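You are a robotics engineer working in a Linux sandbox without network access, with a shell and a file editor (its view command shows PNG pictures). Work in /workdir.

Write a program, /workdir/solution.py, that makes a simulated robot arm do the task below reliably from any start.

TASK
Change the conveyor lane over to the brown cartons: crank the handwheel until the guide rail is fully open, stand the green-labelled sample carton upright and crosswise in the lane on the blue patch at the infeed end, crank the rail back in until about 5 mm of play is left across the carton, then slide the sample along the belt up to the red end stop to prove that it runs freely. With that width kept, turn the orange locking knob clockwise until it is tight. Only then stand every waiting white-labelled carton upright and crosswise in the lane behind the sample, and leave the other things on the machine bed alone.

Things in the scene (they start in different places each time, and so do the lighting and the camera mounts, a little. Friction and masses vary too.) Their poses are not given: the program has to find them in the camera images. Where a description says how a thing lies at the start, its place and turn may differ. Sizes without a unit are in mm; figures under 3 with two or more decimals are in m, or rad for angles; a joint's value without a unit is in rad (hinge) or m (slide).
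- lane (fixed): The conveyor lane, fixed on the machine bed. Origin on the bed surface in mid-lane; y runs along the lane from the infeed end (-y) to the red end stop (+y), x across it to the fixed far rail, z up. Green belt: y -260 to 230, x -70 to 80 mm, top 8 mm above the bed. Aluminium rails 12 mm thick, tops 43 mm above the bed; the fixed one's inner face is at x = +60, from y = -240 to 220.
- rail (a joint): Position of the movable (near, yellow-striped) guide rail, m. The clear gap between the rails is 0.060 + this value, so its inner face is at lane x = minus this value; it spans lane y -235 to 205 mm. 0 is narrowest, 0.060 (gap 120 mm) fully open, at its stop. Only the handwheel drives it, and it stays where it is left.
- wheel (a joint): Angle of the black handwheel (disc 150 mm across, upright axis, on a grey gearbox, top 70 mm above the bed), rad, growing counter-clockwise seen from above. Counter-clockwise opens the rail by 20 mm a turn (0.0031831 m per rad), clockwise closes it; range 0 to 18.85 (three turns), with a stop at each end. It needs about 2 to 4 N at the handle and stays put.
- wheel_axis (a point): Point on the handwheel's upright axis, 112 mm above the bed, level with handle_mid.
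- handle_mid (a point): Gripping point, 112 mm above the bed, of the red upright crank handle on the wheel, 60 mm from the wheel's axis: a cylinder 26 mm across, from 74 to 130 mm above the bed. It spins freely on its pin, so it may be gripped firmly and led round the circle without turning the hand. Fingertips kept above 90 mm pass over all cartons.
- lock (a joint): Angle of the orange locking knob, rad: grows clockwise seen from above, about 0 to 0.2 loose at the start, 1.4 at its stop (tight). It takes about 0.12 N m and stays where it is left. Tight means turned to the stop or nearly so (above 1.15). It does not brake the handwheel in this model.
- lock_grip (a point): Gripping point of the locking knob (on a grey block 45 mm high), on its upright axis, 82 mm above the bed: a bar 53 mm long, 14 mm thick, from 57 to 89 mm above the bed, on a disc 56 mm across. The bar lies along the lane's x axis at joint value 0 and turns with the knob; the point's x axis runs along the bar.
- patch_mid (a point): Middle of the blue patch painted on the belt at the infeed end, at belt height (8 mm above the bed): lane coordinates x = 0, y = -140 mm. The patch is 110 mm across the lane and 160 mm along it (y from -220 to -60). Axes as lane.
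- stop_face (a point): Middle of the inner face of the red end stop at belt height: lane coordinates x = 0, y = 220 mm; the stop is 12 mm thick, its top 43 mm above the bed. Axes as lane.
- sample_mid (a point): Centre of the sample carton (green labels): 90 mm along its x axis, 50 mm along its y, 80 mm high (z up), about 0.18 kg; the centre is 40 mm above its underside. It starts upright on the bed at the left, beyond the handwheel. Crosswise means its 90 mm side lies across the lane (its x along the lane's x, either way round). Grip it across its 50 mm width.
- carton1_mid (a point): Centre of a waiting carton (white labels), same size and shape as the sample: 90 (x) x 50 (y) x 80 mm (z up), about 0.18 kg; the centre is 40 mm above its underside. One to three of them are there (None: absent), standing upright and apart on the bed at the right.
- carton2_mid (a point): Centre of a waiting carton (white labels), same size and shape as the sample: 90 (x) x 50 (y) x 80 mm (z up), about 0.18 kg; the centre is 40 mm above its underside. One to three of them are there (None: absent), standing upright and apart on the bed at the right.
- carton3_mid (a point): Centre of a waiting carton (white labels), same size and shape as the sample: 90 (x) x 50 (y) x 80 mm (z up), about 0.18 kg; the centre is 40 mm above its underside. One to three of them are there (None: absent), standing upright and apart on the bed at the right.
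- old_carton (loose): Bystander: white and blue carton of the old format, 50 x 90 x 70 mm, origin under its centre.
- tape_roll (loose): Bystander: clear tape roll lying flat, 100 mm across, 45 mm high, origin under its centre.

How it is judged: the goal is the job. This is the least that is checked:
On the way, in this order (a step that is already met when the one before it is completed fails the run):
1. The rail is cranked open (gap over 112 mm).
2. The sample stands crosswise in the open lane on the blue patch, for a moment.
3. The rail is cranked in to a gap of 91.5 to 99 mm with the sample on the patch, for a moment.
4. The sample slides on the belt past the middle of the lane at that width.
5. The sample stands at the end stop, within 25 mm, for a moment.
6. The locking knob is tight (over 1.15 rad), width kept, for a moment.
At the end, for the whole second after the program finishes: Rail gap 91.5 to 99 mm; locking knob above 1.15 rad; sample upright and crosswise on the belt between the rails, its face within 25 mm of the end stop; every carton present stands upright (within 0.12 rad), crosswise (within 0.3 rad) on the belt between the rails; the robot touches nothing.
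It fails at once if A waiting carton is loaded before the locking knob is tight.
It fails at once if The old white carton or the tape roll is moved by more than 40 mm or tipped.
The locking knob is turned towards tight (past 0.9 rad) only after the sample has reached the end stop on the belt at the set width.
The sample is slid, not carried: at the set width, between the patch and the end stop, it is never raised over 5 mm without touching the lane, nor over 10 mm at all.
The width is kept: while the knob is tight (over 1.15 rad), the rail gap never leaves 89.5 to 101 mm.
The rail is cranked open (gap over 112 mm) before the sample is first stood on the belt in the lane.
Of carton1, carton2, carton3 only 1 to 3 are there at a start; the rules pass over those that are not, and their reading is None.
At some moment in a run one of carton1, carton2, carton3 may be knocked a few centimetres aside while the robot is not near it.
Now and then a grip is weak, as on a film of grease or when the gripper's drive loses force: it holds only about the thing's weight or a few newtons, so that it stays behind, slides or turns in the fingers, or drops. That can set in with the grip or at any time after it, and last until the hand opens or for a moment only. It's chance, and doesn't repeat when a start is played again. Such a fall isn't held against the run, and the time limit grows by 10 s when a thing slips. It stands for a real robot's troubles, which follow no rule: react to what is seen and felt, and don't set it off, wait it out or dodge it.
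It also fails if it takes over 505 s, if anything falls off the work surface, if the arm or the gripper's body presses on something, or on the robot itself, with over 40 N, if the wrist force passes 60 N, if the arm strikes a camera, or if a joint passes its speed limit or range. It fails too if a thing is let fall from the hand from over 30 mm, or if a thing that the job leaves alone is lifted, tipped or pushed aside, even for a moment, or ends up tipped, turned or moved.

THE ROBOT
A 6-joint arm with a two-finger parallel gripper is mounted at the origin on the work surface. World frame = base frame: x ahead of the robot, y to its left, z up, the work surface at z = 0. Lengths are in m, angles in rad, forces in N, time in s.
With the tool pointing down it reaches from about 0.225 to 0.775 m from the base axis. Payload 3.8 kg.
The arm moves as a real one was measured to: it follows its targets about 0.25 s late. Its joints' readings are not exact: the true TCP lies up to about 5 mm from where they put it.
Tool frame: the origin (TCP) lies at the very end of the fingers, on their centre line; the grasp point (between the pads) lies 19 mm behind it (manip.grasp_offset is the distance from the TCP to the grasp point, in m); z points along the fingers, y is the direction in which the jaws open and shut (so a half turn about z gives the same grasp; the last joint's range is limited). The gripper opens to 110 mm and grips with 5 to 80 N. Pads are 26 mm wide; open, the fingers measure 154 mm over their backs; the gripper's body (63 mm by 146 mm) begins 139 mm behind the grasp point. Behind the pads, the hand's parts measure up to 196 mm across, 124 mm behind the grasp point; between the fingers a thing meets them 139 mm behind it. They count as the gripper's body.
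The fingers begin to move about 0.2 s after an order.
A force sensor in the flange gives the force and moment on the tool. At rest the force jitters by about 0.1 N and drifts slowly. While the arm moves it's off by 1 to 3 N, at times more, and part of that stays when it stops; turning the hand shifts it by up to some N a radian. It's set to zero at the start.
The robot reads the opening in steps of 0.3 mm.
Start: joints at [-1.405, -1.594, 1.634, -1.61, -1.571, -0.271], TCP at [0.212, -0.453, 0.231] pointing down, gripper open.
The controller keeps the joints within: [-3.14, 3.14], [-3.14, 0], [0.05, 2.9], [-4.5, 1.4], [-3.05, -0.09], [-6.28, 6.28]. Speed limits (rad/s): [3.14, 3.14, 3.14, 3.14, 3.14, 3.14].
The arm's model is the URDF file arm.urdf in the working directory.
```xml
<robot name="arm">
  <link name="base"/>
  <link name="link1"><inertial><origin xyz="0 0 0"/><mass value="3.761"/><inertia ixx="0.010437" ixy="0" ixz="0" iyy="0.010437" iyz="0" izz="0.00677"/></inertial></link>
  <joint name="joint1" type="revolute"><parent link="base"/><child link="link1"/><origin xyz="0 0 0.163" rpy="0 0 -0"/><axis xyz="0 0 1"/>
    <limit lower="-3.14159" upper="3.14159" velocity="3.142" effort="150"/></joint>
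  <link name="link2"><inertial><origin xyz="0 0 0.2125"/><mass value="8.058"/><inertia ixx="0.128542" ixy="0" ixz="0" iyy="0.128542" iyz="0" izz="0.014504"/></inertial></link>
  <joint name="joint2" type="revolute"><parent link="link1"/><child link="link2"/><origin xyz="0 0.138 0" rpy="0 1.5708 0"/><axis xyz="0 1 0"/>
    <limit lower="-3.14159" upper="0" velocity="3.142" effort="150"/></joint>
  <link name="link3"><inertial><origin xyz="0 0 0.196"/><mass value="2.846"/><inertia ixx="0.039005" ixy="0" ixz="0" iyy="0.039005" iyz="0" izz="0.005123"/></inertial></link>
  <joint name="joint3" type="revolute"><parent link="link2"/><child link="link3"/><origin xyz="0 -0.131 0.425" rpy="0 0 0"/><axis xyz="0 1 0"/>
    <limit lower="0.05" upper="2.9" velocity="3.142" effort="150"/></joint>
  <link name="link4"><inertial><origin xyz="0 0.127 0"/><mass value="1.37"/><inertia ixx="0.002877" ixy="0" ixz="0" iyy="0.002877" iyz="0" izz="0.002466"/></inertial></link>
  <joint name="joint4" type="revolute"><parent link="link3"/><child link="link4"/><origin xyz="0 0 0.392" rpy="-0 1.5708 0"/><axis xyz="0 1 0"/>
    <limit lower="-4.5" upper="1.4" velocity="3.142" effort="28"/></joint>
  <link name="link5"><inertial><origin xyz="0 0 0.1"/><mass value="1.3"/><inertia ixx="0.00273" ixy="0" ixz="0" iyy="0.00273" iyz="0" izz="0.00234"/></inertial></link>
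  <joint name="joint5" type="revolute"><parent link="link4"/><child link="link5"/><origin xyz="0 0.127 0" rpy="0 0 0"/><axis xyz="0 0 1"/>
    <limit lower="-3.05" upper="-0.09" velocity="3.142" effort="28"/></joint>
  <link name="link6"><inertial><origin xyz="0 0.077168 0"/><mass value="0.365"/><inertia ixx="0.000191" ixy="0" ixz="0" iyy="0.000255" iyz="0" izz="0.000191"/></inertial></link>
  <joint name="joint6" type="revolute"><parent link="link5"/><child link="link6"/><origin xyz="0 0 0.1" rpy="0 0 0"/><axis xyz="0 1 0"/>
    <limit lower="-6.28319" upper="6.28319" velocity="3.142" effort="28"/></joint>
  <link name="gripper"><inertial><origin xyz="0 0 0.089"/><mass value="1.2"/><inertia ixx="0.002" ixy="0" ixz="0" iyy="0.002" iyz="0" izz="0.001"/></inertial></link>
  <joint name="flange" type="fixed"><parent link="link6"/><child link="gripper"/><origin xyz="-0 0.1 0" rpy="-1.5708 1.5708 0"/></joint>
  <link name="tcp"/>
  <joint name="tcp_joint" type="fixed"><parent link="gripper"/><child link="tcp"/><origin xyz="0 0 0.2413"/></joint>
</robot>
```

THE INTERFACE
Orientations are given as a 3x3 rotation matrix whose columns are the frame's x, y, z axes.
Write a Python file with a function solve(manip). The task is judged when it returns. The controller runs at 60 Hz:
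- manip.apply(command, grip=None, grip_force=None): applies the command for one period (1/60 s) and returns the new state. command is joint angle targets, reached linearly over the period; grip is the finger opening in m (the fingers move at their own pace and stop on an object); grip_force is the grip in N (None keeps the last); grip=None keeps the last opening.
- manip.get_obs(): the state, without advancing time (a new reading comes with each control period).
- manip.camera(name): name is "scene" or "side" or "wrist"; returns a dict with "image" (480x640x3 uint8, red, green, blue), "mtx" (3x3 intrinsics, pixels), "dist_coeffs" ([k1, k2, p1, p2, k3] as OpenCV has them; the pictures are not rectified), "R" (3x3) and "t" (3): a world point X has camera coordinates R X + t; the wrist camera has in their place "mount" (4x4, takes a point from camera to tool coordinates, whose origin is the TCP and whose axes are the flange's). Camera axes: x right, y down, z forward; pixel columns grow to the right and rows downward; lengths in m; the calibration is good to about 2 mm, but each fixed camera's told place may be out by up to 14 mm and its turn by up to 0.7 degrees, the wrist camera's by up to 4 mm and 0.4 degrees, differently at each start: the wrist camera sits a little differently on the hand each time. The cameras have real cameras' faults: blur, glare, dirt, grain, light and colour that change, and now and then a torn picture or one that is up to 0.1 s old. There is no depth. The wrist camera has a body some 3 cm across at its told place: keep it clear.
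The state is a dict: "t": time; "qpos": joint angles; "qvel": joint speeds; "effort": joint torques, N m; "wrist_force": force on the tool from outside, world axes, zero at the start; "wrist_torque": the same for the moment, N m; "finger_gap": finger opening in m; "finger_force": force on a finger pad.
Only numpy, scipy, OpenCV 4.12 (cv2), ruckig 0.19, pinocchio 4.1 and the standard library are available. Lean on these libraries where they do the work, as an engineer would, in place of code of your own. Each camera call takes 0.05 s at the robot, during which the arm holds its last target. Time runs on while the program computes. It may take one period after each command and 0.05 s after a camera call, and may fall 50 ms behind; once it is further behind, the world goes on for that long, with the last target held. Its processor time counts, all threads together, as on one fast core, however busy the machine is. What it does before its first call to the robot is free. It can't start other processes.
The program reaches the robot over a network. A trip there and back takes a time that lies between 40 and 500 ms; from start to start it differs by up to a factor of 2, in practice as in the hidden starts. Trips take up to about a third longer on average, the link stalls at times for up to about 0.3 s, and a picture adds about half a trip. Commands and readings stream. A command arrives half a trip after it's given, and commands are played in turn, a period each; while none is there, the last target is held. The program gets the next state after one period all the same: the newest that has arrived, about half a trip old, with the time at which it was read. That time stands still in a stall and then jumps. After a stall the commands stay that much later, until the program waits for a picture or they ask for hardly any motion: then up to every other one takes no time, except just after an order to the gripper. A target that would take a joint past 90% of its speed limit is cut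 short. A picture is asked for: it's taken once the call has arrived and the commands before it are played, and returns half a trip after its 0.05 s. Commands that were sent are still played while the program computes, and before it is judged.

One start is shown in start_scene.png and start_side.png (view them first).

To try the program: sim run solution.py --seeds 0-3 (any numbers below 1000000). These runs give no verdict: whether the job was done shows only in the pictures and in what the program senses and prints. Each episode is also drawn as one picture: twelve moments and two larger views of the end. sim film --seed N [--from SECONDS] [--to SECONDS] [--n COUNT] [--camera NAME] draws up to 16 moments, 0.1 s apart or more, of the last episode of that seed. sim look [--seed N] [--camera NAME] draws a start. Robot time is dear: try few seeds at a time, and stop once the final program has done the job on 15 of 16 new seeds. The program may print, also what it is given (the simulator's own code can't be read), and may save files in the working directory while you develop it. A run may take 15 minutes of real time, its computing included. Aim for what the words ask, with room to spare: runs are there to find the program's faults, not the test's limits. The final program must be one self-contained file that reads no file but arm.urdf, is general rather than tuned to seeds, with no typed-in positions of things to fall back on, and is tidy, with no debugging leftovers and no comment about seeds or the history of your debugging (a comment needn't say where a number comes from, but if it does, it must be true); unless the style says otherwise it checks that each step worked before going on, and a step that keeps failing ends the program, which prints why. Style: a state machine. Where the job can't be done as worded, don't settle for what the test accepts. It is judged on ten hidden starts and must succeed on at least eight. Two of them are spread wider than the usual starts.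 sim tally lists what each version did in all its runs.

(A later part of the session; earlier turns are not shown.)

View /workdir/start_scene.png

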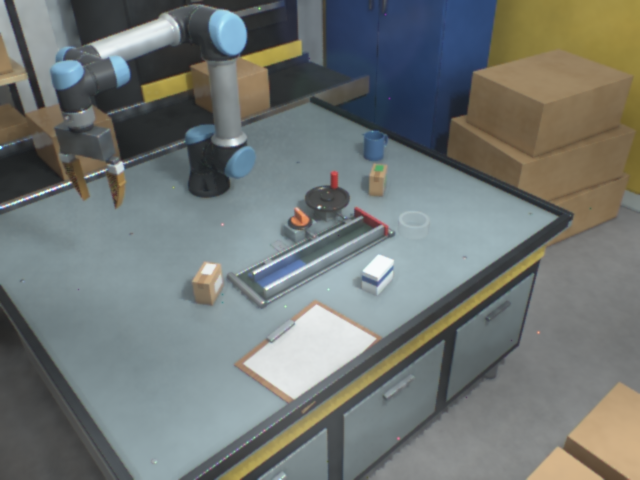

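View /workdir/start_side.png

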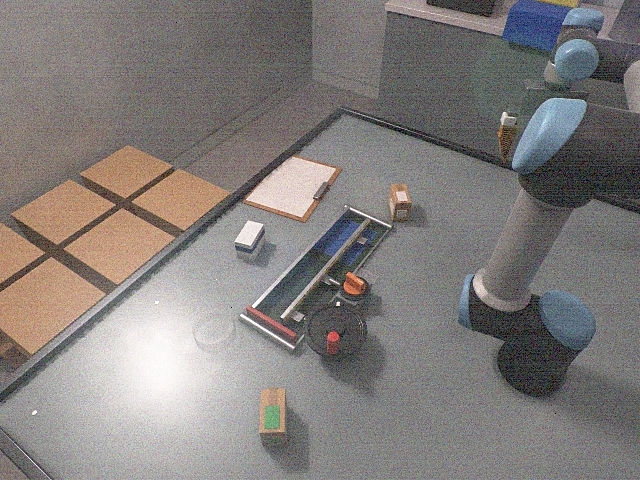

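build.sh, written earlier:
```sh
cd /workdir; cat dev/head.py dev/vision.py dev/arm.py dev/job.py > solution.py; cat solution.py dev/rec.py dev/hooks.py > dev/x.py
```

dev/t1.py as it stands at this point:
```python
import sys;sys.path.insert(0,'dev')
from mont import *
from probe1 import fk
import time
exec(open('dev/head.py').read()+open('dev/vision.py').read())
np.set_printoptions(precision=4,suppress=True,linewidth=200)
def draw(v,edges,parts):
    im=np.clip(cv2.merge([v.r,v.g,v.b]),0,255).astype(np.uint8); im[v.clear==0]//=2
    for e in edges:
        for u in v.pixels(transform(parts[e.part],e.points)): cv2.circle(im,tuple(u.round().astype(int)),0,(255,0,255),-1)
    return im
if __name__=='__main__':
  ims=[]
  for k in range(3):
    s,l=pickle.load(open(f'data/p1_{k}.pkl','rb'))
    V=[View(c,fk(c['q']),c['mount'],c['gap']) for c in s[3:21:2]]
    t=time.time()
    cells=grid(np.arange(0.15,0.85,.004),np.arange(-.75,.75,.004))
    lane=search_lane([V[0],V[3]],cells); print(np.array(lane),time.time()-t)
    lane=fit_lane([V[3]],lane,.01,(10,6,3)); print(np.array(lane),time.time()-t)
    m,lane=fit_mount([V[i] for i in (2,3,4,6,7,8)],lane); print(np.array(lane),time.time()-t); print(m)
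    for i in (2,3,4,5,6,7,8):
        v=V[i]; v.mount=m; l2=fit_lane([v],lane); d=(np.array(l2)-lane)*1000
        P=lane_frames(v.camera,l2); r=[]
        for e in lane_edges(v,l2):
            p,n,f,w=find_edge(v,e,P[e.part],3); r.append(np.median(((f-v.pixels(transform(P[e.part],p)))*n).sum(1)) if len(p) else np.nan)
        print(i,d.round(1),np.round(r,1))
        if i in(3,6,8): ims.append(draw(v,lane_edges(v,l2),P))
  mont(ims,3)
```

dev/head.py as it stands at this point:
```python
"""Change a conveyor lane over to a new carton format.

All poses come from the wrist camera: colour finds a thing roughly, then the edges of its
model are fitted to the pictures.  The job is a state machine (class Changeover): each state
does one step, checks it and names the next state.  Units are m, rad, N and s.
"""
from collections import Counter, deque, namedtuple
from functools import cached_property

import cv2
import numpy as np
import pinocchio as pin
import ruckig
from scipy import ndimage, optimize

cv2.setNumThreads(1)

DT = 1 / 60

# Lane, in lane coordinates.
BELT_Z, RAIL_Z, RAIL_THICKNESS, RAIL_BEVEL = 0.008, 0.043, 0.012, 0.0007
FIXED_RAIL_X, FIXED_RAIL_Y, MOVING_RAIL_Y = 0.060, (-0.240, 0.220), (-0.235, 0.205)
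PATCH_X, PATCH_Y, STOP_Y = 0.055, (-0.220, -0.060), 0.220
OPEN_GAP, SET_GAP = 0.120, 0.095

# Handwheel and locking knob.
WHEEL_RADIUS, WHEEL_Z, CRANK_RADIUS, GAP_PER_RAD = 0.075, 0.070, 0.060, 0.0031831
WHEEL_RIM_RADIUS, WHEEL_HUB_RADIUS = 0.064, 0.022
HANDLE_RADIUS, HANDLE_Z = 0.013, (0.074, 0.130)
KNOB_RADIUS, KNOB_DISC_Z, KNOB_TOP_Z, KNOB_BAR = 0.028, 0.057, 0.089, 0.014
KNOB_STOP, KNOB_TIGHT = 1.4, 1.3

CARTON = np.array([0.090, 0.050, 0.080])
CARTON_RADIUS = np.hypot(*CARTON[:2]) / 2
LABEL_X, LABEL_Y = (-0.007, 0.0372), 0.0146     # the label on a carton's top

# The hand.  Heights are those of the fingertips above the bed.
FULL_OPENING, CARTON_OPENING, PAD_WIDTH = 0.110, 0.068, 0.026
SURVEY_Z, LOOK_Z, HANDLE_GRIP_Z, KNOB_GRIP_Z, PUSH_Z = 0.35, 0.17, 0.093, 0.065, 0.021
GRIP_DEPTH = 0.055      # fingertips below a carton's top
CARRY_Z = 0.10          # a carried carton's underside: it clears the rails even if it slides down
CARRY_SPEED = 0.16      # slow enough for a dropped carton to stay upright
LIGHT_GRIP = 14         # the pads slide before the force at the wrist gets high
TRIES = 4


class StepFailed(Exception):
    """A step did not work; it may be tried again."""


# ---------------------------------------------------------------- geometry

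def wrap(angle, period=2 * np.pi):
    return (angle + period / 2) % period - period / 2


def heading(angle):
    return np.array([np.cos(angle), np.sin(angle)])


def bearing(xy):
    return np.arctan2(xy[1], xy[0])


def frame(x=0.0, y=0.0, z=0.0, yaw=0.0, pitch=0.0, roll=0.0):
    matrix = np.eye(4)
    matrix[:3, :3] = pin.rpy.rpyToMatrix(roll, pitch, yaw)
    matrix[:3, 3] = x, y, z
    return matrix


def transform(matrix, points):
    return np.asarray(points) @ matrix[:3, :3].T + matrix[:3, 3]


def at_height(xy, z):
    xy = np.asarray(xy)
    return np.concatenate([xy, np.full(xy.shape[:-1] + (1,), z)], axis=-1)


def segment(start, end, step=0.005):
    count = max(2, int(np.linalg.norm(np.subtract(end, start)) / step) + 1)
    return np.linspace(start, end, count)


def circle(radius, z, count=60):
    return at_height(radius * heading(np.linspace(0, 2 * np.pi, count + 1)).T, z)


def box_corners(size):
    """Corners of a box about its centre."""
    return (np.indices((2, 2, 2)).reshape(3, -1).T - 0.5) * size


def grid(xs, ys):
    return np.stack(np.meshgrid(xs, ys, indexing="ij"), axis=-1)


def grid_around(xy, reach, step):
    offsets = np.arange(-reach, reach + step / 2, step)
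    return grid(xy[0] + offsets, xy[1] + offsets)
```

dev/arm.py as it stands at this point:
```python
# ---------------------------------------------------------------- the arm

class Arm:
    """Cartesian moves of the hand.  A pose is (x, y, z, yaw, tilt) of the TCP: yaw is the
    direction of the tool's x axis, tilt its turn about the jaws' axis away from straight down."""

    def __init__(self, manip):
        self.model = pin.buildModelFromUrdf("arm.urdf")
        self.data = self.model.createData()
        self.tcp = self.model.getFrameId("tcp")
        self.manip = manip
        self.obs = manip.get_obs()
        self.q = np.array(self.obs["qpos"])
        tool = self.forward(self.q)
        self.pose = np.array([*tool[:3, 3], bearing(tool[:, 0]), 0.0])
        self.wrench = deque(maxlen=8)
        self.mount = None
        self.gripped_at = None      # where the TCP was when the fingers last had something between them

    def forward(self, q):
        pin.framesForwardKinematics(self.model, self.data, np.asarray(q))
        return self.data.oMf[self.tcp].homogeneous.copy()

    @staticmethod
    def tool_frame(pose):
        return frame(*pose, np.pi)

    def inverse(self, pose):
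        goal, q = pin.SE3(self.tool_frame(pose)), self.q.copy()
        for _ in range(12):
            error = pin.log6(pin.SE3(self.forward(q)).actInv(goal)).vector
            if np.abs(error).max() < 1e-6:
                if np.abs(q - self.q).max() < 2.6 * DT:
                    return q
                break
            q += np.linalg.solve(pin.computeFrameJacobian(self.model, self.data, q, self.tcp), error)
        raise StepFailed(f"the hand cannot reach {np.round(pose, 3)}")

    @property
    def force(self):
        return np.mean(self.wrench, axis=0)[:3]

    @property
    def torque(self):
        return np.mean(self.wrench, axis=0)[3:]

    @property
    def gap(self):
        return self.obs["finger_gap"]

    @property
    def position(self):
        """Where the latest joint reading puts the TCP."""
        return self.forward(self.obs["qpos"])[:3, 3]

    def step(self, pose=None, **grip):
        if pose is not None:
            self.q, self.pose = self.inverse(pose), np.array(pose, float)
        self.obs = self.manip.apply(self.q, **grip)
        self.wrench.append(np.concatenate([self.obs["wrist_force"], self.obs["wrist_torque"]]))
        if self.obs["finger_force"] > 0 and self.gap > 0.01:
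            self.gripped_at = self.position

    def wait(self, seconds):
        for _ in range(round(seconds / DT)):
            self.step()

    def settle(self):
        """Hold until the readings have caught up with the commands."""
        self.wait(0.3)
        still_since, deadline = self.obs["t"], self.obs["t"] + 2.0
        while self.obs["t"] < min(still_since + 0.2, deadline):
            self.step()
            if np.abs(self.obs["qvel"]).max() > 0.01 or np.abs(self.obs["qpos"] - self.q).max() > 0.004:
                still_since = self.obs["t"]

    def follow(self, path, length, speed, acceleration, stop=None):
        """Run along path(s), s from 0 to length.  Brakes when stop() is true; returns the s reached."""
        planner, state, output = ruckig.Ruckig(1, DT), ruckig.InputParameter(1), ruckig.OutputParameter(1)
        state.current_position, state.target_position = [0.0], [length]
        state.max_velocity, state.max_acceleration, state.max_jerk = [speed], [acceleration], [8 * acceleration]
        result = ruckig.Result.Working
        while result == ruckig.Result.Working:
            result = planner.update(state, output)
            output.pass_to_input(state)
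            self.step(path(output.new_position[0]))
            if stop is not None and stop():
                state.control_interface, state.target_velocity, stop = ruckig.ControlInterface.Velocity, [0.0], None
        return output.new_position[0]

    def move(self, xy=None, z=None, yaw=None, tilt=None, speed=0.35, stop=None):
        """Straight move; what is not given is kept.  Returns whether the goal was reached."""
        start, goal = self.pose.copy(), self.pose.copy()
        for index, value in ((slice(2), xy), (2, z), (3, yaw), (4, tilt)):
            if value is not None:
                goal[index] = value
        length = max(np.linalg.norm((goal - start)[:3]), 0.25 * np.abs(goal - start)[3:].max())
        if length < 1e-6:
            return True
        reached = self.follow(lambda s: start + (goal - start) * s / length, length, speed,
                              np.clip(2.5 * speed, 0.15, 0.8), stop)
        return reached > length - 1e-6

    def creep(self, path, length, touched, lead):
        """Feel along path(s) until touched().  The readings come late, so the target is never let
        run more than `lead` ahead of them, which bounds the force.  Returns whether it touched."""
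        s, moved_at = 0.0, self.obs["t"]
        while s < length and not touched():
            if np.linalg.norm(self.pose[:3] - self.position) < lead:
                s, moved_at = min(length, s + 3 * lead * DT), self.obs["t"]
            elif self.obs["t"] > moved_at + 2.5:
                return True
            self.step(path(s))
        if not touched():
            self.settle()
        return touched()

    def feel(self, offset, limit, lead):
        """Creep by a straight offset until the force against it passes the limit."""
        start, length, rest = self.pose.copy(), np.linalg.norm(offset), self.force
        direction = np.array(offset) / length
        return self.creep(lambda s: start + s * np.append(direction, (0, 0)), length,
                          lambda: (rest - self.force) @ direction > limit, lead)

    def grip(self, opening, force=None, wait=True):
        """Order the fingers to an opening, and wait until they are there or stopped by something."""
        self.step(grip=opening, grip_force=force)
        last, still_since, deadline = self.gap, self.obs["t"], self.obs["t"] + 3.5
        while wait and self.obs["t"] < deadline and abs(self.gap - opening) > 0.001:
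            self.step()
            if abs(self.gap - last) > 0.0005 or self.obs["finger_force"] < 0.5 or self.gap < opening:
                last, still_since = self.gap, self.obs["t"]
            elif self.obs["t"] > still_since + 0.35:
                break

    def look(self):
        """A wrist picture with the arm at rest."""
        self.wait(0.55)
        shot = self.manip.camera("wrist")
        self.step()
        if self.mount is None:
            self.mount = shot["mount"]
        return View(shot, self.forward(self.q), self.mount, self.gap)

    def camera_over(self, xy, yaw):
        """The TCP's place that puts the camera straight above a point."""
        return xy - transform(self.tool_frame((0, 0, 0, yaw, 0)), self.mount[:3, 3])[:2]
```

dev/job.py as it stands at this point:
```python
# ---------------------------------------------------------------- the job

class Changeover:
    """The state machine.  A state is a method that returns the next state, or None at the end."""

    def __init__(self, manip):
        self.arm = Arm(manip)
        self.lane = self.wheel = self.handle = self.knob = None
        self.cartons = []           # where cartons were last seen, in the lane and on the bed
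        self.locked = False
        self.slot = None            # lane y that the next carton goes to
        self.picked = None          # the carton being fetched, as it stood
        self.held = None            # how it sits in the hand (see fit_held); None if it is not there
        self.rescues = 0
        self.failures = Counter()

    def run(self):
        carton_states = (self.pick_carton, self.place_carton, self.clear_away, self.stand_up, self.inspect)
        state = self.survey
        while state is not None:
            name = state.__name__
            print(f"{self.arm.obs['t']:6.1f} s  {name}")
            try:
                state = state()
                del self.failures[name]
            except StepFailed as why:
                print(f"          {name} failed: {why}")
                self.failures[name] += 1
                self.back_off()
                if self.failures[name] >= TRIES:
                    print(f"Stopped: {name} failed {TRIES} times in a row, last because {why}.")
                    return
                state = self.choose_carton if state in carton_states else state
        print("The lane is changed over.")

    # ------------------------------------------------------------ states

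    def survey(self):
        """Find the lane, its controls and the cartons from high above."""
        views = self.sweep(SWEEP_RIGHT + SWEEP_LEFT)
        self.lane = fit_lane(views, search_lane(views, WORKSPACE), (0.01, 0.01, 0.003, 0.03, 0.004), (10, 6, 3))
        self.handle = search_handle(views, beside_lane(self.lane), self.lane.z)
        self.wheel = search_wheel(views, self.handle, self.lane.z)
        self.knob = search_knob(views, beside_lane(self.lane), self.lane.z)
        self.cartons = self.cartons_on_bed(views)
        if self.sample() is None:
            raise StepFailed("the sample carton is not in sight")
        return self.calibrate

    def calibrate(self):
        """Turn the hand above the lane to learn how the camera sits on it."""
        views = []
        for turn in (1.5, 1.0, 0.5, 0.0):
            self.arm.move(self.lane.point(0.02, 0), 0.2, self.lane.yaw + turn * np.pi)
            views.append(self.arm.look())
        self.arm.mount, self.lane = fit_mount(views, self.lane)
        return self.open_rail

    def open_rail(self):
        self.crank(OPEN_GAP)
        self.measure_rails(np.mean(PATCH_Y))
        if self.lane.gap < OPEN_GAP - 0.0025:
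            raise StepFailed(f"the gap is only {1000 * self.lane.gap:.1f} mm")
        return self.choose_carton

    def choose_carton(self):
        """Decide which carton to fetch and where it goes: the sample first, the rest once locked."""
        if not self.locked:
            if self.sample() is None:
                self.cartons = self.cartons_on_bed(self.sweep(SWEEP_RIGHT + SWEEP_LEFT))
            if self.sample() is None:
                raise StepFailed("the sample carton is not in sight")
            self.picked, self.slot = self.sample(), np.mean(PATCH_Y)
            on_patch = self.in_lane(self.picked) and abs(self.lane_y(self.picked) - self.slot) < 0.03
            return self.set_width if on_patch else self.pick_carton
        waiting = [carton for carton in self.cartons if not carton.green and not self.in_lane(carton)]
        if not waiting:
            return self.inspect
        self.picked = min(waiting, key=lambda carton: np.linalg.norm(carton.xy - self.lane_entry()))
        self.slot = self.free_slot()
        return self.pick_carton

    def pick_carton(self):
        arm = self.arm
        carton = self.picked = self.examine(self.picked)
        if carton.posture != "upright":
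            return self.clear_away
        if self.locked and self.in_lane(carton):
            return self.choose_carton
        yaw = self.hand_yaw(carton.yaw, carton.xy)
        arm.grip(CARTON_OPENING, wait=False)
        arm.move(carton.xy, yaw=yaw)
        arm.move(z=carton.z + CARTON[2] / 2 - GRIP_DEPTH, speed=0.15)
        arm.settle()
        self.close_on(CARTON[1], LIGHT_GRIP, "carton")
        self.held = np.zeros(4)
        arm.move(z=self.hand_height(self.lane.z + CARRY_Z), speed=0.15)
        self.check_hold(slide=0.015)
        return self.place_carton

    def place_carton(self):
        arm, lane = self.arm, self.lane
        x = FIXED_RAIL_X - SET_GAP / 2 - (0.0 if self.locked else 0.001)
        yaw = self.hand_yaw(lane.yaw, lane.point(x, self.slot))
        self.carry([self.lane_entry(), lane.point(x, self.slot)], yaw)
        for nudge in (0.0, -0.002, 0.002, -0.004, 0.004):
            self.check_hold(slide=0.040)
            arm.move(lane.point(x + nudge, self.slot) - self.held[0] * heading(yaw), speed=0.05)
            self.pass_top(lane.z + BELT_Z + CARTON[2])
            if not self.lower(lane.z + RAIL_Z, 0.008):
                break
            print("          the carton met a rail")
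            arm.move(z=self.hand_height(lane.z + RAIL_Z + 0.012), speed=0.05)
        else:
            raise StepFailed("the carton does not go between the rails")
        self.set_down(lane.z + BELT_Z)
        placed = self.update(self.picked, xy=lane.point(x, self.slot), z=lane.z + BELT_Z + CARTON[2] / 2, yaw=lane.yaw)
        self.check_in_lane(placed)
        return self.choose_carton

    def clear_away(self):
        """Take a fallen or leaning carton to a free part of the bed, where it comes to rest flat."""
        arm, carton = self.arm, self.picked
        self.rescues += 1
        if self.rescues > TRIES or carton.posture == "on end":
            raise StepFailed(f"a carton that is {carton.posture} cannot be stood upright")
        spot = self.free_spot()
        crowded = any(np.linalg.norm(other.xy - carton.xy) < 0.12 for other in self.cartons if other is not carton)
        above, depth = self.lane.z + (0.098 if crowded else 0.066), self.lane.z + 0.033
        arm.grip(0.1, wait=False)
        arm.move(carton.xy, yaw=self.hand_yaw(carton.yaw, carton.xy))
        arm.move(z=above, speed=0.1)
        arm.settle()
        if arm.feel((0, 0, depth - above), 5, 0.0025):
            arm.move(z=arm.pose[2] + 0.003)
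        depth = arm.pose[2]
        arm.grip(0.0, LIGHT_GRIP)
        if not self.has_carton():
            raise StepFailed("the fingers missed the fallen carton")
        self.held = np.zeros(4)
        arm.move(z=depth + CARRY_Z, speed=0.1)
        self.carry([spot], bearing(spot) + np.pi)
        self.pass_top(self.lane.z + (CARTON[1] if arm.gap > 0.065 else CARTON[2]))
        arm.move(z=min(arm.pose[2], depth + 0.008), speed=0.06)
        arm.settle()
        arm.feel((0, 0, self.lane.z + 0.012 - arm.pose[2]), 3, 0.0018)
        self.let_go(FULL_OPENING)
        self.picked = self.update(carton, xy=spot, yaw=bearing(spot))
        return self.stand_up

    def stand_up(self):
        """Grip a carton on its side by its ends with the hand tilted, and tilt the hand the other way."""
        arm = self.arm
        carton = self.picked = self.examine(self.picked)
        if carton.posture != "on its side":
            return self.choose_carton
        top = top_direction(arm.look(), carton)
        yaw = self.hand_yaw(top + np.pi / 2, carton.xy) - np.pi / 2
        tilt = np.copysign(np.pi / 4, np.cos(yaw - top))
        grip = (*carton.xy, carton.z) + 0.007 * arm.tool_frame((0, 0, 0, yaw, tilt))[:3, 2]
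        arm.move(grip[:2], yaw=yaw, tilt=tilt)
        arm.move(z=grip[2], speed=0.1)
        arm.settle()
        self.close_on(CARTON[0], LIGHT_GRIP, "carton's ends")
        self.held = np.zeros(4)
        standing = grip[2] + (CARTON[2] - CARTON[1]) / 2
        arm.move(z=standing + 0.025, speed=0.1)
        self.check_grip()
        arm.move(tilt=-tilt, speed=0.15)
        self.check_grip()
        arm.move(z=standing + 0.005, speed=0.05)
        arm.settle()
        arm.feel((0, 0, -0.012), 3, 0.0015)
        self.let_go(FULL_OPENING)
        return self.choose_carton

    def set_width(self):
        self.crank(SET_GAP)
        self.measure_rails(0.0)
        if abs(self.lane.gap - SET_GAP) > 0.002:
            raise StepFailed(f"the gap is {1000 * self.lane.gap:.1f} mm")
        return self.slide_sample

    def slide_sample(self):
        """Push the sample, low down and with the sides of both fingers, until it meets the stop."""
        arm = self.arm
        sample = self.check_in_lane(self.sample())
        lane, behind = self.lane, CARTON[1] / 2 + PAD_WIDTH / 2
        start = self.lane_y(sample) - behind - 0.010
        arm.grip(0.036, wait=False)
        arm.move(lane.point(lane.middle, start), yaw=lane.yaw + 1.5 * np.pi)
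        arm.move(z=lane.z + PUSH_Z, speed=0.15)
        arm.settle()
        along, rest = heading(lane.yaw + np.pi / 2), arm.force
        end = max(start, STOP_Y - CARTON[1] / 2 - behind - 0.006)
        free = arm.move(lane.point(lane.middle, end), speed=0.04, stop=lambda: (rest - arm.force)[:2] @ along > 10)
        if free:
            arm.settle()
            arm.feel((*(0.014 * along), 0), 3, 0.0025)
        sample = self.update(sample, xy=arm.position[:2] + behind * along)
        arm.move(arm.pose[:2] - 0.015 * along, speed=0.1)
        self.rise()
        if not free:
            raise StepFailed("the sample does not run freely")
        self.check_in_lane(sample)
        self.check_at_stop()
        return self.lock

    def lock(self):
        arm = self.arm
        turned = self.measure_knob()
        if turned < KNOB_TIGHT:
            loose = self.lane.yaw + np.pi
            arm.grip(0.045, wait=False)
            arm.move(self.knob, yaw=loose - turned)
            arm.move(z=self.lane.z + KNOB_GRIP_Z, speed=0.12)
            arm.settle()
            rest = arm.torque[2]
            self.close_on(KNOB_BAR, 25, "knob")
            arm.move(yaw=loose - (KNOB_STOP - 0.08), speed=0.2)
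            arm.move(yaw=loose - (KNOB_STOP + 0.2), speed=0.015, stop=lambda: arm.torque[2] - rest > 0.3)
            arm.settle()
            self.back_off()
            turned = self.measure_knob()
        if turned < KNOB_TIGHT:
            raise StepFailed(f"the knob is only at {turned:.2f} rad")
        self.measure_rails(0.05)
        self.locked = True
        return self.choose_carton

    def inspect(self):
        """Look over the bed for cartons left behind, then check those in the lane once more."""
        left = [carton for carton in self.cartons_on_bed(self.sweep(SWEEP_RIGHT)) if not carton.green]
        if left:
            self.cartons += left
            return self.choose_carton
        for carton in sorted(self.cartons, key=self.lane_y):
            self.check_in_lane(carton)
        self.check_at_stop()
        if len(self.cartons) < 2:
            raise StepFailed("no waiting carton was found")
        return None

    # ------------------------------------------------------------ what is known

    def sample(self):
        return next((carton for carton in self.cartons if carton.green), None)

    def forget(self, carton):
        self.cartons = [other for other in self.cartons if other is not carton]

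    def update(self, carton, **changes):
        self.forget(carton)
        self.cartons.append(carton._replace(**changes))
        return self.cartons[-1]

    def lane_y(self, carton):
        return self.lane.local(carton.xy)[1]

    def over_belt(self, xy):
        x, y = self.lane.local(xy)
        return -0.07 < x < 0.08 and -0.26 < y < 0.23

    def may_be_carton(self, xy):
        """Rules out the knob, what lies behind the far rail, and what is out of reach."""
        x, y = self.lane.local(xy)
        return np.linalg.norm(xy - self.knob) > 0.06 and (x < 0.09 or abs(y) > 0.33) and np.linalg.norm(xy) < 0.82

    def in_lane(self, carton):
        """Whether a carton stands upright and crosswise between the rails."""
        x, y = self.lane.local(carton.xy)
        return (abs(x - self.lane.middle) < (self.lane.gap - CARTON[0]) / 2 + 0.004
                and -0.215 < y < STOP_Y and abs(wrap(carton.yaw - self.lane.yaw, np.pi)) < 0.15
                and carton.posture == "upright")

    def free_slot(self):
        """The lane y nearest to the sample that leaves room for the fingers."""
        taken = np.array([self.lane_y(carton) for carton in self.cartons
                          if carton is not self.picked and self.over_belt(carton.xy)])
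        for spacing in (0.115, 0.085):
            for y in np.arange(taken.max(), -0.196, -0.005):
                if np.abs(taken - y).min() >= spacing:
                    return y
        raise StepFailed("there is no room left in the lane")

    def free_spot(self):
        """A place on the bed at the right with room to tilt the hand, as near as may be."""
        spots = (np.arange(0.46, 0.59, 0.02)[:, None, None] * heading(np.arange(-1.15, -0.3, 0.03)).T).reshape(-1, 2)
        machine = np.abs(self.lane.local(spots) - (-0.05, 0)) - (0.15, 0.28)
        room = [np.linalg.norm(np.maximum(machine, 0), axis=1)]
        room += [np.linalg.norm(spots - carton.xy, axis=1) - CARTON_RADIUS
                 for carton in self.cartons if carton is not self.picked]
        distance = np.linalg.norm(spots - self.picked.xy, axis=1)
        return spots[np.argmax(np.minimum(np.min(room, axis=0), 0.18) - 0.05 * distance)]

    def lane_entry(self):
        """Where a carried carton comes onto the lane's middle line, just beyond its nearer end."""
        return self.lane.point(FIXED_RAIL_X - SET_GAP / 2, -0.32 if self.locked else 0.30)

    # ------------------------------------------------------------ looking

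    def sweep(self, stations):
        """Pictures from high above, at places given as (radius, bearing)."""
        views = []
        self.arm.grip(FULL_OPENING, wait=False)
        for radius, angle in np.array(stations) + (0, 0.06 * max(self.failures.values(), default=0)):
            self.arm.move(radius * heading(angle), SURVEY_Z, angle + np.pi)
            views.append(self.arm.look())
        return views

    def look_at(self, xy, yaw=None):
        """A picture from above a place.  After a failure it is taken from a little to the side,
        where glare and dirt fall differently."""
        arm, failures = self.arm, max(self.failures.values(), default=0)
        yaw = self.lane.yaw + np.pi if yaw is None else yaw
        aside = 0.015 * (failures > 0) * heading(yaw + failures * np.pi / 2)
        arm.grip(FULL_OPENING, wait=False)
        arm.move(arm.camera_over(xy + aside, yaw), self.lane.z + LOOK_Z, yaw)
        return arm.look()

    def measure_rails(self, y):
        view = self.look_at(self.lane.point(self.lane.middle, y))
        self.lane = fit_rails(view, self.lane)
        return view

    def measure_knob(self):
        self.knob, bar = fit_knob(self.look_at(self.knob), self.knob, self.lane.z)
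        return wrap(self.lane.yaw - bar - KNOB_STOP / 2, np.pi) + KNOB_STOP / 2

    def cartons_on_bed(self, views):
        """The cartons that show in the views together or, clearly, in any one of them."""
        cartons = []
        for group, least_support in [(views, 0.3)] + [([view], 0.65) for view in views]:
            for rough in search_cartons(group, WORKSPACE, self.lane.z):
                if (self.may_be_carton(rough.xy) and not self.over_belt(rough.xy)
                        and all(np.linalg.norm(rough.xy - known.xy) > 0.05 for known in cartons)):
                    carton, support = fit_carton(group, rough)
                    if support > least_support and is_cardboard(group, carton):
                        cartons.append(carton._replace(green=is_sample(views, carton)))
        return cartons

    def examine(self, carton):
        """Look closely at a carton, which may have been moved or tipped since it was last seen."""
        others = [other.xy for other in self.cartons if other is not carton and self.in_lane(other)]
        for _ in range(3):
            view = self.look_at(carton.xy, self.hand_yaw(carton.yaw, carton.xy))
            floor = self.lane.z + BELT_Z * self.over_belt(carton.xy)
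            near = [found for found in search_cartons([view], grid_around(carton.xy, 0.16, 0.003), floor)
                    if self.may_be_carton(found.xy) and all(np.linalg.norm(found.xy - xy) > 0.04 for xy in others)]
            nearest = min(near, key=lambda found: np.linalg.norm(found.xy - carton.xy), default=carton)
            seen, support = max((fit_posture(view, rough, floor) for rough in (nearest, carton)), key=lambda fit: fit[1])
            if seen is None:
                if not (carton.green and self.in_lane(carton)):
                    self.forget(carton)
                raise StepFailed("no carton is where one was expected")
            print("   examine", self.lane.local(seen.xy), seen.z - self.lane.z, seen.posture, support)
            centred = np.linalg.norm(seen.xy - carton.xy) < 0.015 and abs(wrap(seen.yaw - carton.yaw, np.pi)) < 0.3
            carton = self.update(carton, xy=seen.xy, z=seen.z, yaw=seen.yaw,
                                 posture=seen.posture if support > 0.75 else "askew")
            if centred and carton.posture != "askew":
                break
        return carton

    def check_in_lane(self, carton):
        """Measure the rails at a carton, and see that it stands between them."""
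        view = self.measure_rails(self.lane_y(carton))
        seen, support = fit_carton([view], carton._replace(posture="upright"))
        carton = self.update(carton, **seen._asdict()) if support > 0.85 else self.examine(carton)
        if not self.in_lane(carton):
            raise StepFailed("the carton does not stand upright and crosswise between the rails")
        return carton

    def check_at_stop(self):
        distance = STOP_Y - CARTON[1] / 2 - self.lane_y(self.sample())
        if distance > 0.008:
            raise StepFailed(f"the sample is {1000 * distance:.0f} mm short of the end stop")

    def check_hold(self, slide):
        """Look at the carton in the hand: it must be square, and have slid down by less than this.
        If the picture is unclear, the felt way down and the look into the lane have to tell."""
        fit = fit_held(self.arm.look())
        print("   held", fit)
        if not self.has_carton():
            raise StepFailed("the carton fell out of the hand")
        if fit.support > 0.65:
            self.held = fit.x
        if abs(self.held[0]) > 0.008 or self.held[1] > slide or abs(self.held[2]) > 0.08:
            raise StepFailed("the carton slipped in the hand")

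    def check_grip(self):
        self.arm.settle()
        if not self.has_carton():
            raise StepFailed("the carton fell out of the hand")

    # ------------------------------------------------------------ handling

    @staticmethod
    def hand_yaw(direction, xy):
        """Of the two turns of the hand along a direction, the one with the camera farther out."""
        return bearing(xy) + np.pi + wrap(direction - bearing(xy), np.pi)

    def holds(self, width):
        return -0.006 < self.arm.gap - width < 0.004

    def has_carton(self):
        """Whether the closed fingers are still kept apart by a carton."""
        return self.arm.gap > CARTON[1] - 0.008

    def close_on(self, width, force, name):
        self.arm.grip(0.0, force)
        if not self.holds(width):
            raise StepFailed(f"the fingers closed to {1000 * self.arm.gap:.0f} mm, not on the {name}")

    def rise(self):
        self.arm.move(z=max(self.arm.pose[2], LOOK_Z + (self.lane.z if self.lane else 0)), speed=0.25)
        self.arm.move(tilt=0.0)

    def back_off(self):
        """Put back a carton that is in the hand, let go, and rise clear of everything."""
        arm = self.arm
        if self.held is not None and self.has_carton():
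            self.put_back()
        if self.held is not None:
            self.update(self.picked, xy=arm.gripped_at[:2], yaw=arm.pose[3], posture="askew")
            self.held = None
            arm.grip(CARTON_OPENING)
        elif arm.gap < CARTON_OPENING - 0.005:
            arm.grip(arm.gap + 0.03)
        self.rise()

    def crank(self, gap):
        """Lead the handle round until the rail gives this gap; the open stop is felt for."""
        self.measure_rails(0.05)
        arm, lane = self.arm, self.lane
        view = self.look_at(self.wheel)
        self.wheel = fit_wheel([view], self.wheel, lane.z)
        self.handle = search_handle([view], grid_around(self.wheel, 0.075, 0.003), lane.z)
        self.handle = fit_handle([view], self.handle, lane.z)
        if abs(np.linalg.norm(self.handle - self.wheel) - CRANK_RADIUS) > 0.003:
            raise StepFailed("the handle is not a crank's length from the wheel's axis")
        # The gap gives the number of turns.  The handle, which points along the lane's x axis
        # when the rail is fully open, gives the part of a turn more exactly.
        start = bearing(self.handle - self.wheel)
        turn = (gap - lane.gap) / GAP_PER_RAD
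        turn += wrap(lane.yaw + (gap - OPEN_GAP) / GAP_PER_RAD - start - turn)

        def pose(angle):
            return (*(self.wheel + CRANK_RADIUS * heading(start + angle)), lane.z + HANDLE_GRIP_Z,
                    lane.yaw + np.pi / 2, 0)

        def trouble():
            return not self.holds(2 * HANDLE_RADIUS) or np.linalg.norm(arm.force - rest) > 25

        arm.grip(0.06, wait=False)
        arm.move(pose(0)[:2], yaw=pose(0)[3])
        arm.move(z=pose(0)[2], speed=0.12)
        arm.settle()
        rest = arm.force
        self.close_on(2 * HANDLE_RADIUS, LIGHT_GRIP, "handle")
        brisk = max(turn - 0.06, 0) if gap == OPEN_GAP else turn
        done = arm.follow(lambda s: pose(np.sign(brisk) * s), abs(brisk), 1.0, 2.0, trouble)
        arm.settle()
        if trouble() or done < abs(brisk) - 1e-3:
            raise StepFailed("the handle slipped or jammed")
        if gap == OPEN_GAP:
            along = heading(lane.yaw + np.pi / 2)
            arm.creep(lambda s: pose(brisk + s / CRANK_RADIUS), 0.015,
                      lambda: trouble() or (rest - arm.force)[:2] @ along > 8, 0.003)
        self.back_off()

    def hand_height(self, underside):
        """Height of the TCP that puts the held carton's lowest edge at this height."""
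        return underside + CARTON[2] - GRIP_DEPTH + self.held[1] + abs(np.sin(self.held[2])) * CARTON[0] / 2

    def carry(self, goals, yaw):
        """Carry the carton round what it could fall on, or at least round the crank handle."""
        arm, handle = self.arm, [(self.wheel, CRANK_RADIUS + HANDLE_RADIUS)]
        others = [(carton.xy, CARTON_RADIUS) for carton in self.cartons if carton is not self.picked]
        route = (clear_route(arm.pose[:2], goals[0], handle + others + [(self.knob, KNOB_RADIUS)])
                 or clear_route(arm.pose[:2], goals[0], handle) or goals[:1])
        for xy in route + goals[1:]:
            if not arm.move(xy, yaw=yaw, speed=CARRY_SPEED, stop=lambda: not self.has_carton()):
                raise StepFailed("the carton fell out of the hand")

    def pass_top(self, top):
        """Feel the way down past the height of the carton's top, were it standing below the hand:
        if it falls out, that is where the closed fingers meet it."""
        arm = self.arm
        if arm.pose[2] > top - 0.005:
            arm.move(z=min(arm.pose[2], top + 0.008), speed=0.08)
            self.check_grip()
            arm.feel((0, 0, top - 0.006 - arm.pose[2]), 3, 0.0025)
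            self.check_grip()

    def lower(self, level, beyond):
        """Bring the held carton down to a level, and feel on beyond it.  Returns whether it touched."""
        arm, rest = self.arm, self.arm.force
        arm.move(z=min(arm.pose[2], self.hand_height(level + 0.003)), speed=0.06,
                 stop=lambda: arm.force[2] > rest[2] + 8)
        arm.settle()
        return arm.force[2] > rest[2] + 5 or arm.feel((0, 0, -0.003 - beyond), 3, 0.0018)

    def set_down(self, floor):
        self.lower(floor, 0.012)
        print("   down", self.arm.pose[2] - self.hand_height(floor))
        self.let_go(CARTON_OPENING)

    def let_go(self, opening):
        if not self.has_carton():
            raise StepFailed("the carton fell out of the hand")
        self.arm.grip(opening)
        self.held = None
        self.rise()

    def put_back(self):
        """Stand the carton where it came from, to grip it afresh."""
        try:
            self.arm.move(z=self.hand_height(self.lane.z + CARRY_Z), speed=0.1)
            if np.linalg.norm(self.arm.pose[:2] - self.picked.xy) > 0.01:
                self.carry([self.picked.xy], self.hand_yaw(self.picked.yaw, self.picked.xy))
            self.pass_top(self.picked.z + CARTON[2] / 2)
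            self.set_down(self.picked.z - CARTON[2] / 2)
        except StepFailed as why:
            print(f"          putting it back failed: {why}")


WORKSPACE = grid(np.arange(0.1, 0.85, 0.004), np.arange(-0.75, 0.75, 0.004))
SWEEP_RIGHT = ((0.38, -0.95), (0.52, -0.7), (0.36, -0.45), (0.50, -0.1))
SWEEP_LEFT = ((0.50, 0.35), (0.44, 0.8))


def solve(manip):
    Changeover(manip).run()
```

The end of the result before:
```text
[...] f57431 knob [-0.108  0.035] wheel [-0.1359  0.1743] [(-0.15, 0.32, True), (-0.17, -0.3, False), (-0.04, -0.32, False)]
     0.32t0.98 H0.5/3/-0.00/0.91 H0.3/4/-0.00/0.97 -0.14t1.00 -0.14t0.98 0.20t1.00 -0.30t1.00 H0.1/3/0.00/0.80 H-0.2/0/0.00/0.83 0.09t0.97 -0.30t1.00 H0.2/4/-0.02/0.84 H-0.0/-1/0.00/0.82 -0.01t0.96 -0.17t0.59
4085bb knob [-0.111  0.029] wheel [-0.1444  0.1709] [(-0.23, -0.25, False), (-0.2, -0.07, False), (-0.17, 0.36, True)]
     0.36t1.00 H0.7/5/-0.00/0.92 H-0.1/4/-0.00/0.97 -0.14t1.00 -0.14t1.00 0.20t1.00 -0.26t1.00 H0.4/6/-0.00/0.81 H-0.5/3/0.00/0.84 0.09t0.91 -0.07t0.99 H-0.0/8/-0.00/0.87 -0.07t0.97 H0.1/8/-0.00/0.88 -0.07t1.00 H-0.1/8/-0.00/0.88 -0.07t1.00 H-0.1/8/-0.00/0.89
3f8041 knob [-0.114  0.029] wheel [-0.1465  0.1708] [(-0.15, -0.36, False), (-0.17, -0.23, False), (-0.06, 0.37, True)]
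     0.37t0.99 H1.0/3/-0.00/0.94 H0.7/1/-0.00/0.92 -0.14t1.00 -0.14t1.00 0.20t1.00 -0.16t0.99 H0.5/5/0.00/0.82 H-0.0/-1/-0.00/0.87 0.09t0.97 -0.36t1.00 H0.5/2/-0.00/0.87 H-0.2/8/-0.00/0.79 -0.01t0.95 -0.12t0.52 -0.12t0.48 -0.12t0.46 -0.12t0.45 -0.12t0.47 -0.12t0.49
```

```bash
cd /workdir; python3 - <<'E'
import re
def sub(s,a,b):
    assert s.count(a)==1,(s.count(a),a); return s.replace(a,b)
h=open('dev/head.py').read()
h=sub(h,"GRIP_DEPTH = 0.055 ","GRIP_DEPTH = 0.050 ")
open('dev/head.py','w').write(h)
a=open('dev/arm.py').read()
a=sub(a,"        self.mount = None\n","        self.mount = None\n        self.view = None            # the latest picture\n")
a=sub(a,"        return View(shot, self.forward(self.q), self.mount, self.gap)","        self.view = View(shot, self.forward(self.q), self.mount, self.gap)\n        return self.view")
open('dev/arm.py','w').write(a)
j=open('dev/job.py').read()
j=re.sub(r' *print\("   (examine|held|down)".*\n','',j)
j=sub(j,"slide=0.040","slide=0.035")
j=sub(j,"-0.215 < y","-0.2 < y")
j=sub(j,"top_direction(arm.look(), carton)","top_direction(arm.view, carton)")
j=sub(j,'''        yaw = self.hand_yaw(carton.yaw, carton.xy)
        arm.grip(CARTON_OPENING, wait=False)
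        arm.move(carton.xy, yaw=yaw)
        arm.move(z=carton.z + CARTON[2] / 2 - GRIP_DEPTH, speed=0.15)
        arm.settle()
''','''        top, crowded = carton.z + CARTON[2] / 2, self.crowded(carton)
        arm.grip(CARTON_OPENING - 0.008 * crowded, wait=False)
        arm.move(carton.xy, yaw=self.hand_yaw(carton.yaw, carton.xy))
        arm.move(z=top + 0.010 if crowded else top - GRIP_DEPTH, speed=0.15)
        arm.settle()
        if crowded and arm.feel((0, 0, -0.010 - GRIP_DEPTH), 6, 0.0025):
            print("          there is no room for the fingers beside the carton")
            self.rise()
            return self.clear_away
''')
a=j.index("    def clear_away"); b=j.index("    def stand_up")
j=j[:a]+'''    def clear_away(self):
        """Take a carton that has fallen, leans or is hemmed in to a free part of the bed."""
        arm, carton = self.arm, self.picked
        self.rescues += 1
        if self.rescues > TRIES or carton.posture == "on end":
            raise StepFailed(f"a carton that is {carton.posture} cannot be made ready for loading")
        spot = self.free_spot()
        turn = np.pi / 2 * (carton.posture == "upright")
        beside = any(np.linalg.norm(other.xy - carton.xy) < 0.13 for other in self.cartons if other is not carton)
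        arm.grip(FULL_OPENING if turn else 0.1, wait=False)
        arm.move(carton.xy, yaw=self.hand_yaw(carton.yaw + turn, carton.xy))
        arm.move(z=self.lane.z + (0.066 if carton.posture == "on its side" and not beside else 0.098), speed=0.1)
        arm.settle()
        if arm.feel((0, 0, self.lane.z + (0.045 if turn else 0.033) - arm.pose[2]), 5, 0.0025):
            arm.move(z=arm.pose[2] + 0.003)
        depth = arm.pose[2]
        arm.grip(0.0, LIGHT_GRIP)
        if not self.has_carton():
            raise StepFailed("the fingers missed the carton")
        self.held = np.zeros(4)
        arm.move(z=depth + CARRY_Z, speed=0.1)
        self.carry([spot], bearing(spot) + np.pi)
        self.pass_top(self.lane.z + (CARTON[1] if self.holds(CARTON[2]) else CARTON[2]))
        arm.move(z=min(arm.pose[2], depth + 0.008), speed=0.06)
        arm.settle()
        arm.feel((0, 0, self.lane.z + 0.012 - arm.pose[2]), 3, 0.0018)
        self.let_go(FULL_OPENING)
        self.picked = self.update(carton, xy=spot, yaw=bearing(spot) + turn)
        return self.stand_up

'''+j[b:]
j=sub(j,'''    def free_slot(self):''','''    def crowded(self, carton):
        """Whether the fingers may meet something beside this carton, which the latest picture shows."""
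        place = frame(*carton.xy, carton.z + CARTON[2] / 2, carton.yaw)
        for side in (1, -1):
            zone = transform(place, at_height(grid(np.linspace(-0.02, 0.02, 9), side * np.linspace(0.031, 0.058, 9)), 0))
            xy = zone[..., :2].reshape(-1, 2)
            x, y = self.lane.local(xy).T
            if (np.mean(self.arm.view.sample("is_carton", zone) > 0.5) > 0.04
                    or np.any((np.abs(x) < 0.095) & (np.abs(y) < 0.245))
                    or np.linalg.norm(xy - self.knob, axis=1).min() < 0.055
                    or np.linalg.norm(xy - self.wheel, axis=1).min() < WHEEL_RADIUS):
                return True
        return False

    def free_slot(self):''')
j=sub(j,"if other is not carton and self.in_lane(other)]","if other is not carton]")
j=sub(j,"            if seen is None:\n","            if seen is None or not self.may_be_carton(seen.xy) or (is_sample([view], seen) and not carton.green):\n")
j=sub(j,'''        self.check_at_stop()
        if len(self.cartons) < 2:
            raise StepFailed("no waiting carton was found")
''','''        self.check_at_stop()
        if len(self.cartons) < 2:
            raise StepFailed("no waiting carton was found")
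        places = ", ".join(f"{1000 * y:.0f}" for y in sorted(map(self.lane_y, self.cartons), reverse=True))
        print(f"          gap {1000 * self.lane.gap:.1f} mm, cartons at lane y {places} mm")
''')
j=sub(j,'''        self.measure_rails(0.05)
        self.locked = True''','''        print(f"          knob at {turned:.2f} rad")
        self.measure_rails(0.05)
        self.locked = True''')
open('dev/job.py','w').write(j)
k=open('dev/hooks.py').read()
k+='''_trace(Changeover,'examine',lambda s,r:(s.lane.local(r.xy),round(float(r.z-s.lane.z),4),r.posture))
_trace(Changeover,'check_hold',lambda s,r:s.held)
_trace(Changeover,'crowded',lambda s,r:r)
'''
open('dev/hooks.py','w').write(k)
E
sh dev/build.sh; sim run dev/x.py --seeds 2,17,20-23 > log4.txt; grep -v -E "measure_|choose_carton|check_in" log4.txt | cut -c1-200
```

```text
seed 2: ran (343.08 s, 5.47 s of it while the program computed)
  peaks (forces smoothed over 0.04 s; joint_speed as a share of its limit): {'wrist_N': 18.36, 'joint_speed': 0.59}
  printed:
       0.0 s  survey
                . cartons_on_bed [(array([-0.1602, -0.3159]), False), (array([-0.254 , -0.2408]), False), (array([-0.0311, -0.3444]), False), (array([-0.1377,  0.3256]), True)]
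      15.0 s  calibrate
      29.3 s  open_rail
      66.3 s  pick_carton
                . examine (array([-0.1384,  0.3245]), 0.0365, 'upright')
                . crowded False
                . check_hold [ 0.0005 -0.      0.0006  0.0008]
      77.3 s  place_carton
                . check_hold [ 0.0001 -0.0025 -0.0025  0.0006]
     104.6 s  set_width
     129.5 s  slide_sample
     153.9 s  lock
              knob at 1.42 rad
     174.6 s  pick_carton
                . examine (array([-0.0304, -0.3467]), 0.0393, 'upright')
                . crowded False
                . check_hold [ 0.0001 -0.0007  0.      0.0009]
     185.3 s  place_carton
                . check_hold [-0.0005 -0.0024 -0.0015  0.0007]
     212.2 s  pick_carton
                . examine (array([-0.186 , -0.2881]), 0.0365, 'upright')
                . crowded True
                . check_hold [ 0.0002 -0.0002 -0.0013  0.0004]
     244.2 s  place_carton
                . check_hold [-0.0006 -0.0019 -0.0024  0.0004]
     271.1 s  pick_carton
                . examine (array([-0.2543, -0.2422]), 0.0354, 'upright')
                . crowded False
              pick_carton failed: the carton fell out of the hand
     283.7 s  pick_carton
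                . examine (array([-0.2546, -0.242 ]), 0.037, 'upright')
                . crowded False
                . check_hold [0.0001 0.0031 0.     0.0009]
     293.7 s  place_carton
                . check_hold [-0.0005 -0.0014 -0.0023  0.0006]
     320.4 s  inspect
                . cartons_on_bed []
              gap 95.4 mm, cartons at lane y 195, 80, -34, -155 mm
    The lane is changed over.
    saved data/r_3c5acd.pkl
seed 17: ran (318.79 s, 5.37 s of it while the program computed)
  peaks (forces smoothed over 0.04 s; joint_speed as a share of its limit): {'wrist_N': 17.18, 'joint_speed': 0.58}
  printed:
       0.0 s  survey
                . cartons_on_bed [(array([-0.1204, -0.4511]), False), (array([-0.2942, -0.2907]), False), (array([-0.2506, -0.1523]), False), (array([-0.2229,  0.4062]), True)]
      15.0 s  calibrate
      29.1 s  open_rail
      67.7 s  pick_carton
                . examine (array([-0.223 ,  0.4043]), 0.0382, 'upright')
                . crowded False
                . check_hold [-0.0002  0.0031 -0.0225  0.001 ]
      78.9 s  place_carton
                . check_hold [-0.      0.0006 -0.0016  0.0009]
     107.8 s  set_width
     132.7 s  slide_sample
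     157.4 s  lock
              knob at 1.37 rad
     178.4 s  pick_carton
                . examine (array([-0.1179, -0.4497]), 0.0398, 'upright')
                . crowded False
                . check_hold [0. 0. 0. 0.]
     189.4 s  place_carton
                . check_hold [-0.0003 -0.0026 -0.0004  0.0005]
     216.2 s  pick_carton
                . examine (array([-0.3515, -0.283 ]), 0.0389, 'upright')
                . crowded False
                . check_hold [ 0.0009  0.006  -0.0006  0.0005]
     229.8 s  place_carton
                . check_hold [-0.     -0.001  -0.0006  0.0008]
     258.4 s  pick_carton
                . examine (array([-0.2495, -0.153 ]), 0.0362, 'upright')
                . crowded False
                . check_hold [0.0006 0.0002 0.0006 0.0009]
     268.9 s  place_carton
                . check_hold [-0.0004 -0.0016 -0.0009  0.0008]
     296.0 s  inspect
                . cartons_on_bed []
              gap 95.9 mm, cartons at lane y 196, 81, -34, -150 mm
    The lane is changed over.
    saved data/r_cbc340.pkl
seed 20: ran (264.29 s, 3.53 s of it while the program computed)
  peaks (forces smoothed over 0.04 s; joint_speed as a share of its limit): {'wrist_N': 17.27, 'joint_speed': 0.58}
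  printed:
       0.0 s  survey
                . cartons_on_bed [(array([-0.1645,  0.3827]), True), (array([-0.2149, -0.3146]), False), (array([-0.1476, -0.184 ]), False)]
      14.4 s  calibrate
      28.3 s  open_rail
      64.8 s  pick_carton
                . examine (array([-0.1657,  0.3843]), 0.0387, 'upright')
                . crowded False
                . check_hold [ 0.0013  0.0088  0.0008 -0.0003]
      75.4 s  place_carton
                . check_hold [ 0.0001  0.0008 -0.001  -0.    ]
     103.8 s  set_width
     128.0 s  slide_sample
     151.9 s  lock
              knob at 1.42 rad
     172.4 s  pick_carton
                . examine (array([-0.1487, -0.1852]), 0.0393, 'upright')
                . crowded False
                . check_hold [-0.0003  0.0033 -0.0003  0.0001]
     182.3 s  place_carton
                . check_hold [-0.0004  0.001   0.0025 -0.0001]
     208.7 s  pick_carton
                . examine (array([-0.2153, -0.3165]), 0.0382, 'upright')
                . crowded False
                . check_hold [-0.0002  0.0006 -0.0002  0.0002]
     219.2 s  place_carton
                . check_hold [-0.0004 -0.0011  0.0007  0.0001]
     244.7 s  inspect
                . cartons_on_bed []
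              gap 96.0 mm, cartons at lane y 195, 80, -35 mm
    The lane is changed over.
    saved data/r_ee8c8f.pkl
seed 21: ran (314.26 s, 5.05 s of it while the program computed)
  peaks (forces smoothed over 0.04 s; joint_speed as a share of its limit): {'wrist_N': 20.39, 'joint_speed': 0.59}
  printed:
       0.0 s  survey
                . cartons_on_bed [(array([-0.2299, -0.4896]), False), (array([-0.0552, -0.5162]), False), (array([-0.2133,  0.3758]), True), (array([-0.2145, -0.3453]), False)]
      15.0 s  calibrate
      29.2 s  open_rail
      65.6 s  pick_carton
                . examine (array([-0.2107,  0.3757]), 0.0379, 'upright')
                . crowded False
                . check_hold [ 0.0006 -0.0002  0.0008  0.0002]
      76.6 s  place_carton
                . check_hold [-0.0001 -0.0012 -0.0021  0.0002]
     105.5 s  set_width
     130.4 s  slide_sample
     154.7 s  lock
              knob at 1.41 rad
     175.4 s  pick_carton
                . examine (array([-0.0097, -0.5339]), 0.0391, 'upright')
                . crowded False
                . check_hold [ 0.0002 -0.0001 -0.0008  0.0005]
     188.9 s  place_carton
                . check_hold [-0.0003 -0.0035  0.0012  0.0001]
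     216.2 s  pick_carton
                . examine (array([-0.2136, -0.3449]), 0.0381, 'upright')
                . crowded False
                . check_hold [ 0.0008  0.0078 -0.0028  0.0001]
     226.9 s  place_carton
                . check_hold [-0.0001 -0.0021  0.0011  0.0001]
     253.3 s  pick_carton
                . examine (array([-0.2292, -0.4882]), 0.0378, 'upright')
                . crowded False
                . check_hold [ 0.0002  0.0014 -0.001   0.0006]
     264.4 s  place_carton
                . check_hold [-0.0001 -0.0012  0.0002  0.0003]
     291.4 s  inspect
                . cartons_on_bed []
              gap 95.3 mm, cartons at lane y 195, 80, -40, -160 mm
    The lane is changed over.
    saved data/r_879f41.pkl
seed 22: ran (302.92 s, 4.74 s of it while the program computed)
  peaks (forces smoothed over 0.04 s; joint_speed as a share of its limit): {'wrist_N': 19.99, 'joint_speed': 0.6}
  printed:
       0.0 s  survey
                . cartons_on_bed [(array([-0.1854, -0.3314]), False), (array([-0.0961,  0.411 ]), True), (array([-0.1969, -0.1943]), False), (array([-0.0977, -0.3723]), False)]
      14.3 s  calibrate
      27.9 s  open_rail
      64.0 s  pick_carton
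                . examine (array([-0.0945,  0.4108]), 0.0376, 'upright')
                . crowded False
                . check_hold [ 0.0015  0.0001 -0.002   0.    ]
      74.4 s  place_carton
                . check_hold [ 0.0009 -0.002   0.0003  0.0001]
     102.0 s  set_width
     126.1 s  slide_sample
     149.8 s  lock
              knob at 1.40 rad
     169.7 s  pick_carton
                . examine (array([-0.0987, -0.3735]), 0.0381, 'upright')
                . crowded False
                . check_hold [ 0.0003 -0.0015 -0.0023  0.    ]
     180.3 s  place_carton
                . check_hold [-0.0003 -0.0007 -0.0006  0.0001]
     207.0 s  pick_carton
                . examine (array([-0.1853, -0.3311]), 0.0371, 'upright')
                . crowded False
                . check_hold [ 0.0016  0.0041 -0.0285  0.    ]
     217.7 s  place_carton
                . check_hold [ 0.0011 -0.0003  0.0025  0.0003]
     246.5 s  pick_carton
                . examine (array([-0.1961, -0.1946]), 0.0369, 'upright')
                . crowded False
                . check_hold [ 0.0009 -0.0005 -0.0002  0.0004]
     256.5 s  place_carton
                . check_hold [-0.0003 -0.0018 -0.0019  0.0003]
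     281.4 s  inspect
                . cartons_on_bed []
              gap 95.2 mm, cartons at lane y 195, 81, -34, -150 mm
    The lane is changed over.
    saved data/r_345676.pkl
seed 23: ran (122.56 s, 5.02 s of it while the program computed)
  peaks (forces smoothed over 0.04 s; joint_speed as a share of its limit): {'wrist_N': 19.49, 'joint_speed': 0.59}
  printed:
       0.0 s  survey
                . cartons_on_bed [(array([-0.0452, -0.3841]), False), (array([-0.2084,  0.3775]), True)]
      13.7 s  calibrate
      26.8 s  open_rail
      61.4 s  pick_carton
              pick_carton failed: no carton is where one was expected
                . cartons_on_bed [(array([-0.1099, -0.3928]), False), (array([-0.2091,  0.3785]), True)]
      80.2 s  pick_carton
              pick_carton failed: no carton is where one was expected
                . cartons_on_bed [(array([-0.11  , -0.3933]), False), (array([-0.2094,  0.3795]), True)]
      98.8 s  pick_carton
              pick_carton failed: no carton is where one was expected
                . cartons_on_bed [(array([-0.2095,  0.3795]), True)]
     117.5 s  pick_carton
              pick_carton failed: no carton is where one was expected
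    Stopped: pick_carton failed 4 times in a row, last because no carton is where one was expected.
    saved data/r_a4626a.pkl
seed 2 drawn, picture: /workdir/pics/film_27_2.png
seed 17 drawn, picture: /workdir/pics/film_27_17.png
seed 20 drawn, picture: /workdir/pics/film_27_20.png
seed 21 drawn, picture: /workdir/pics/film_27_21.png
seed 22 drawn, picture: /workdir/pics/film_27_22.png
seed 23 drawn, picture: /workdir/pics/film_27_23.png
6 run
```

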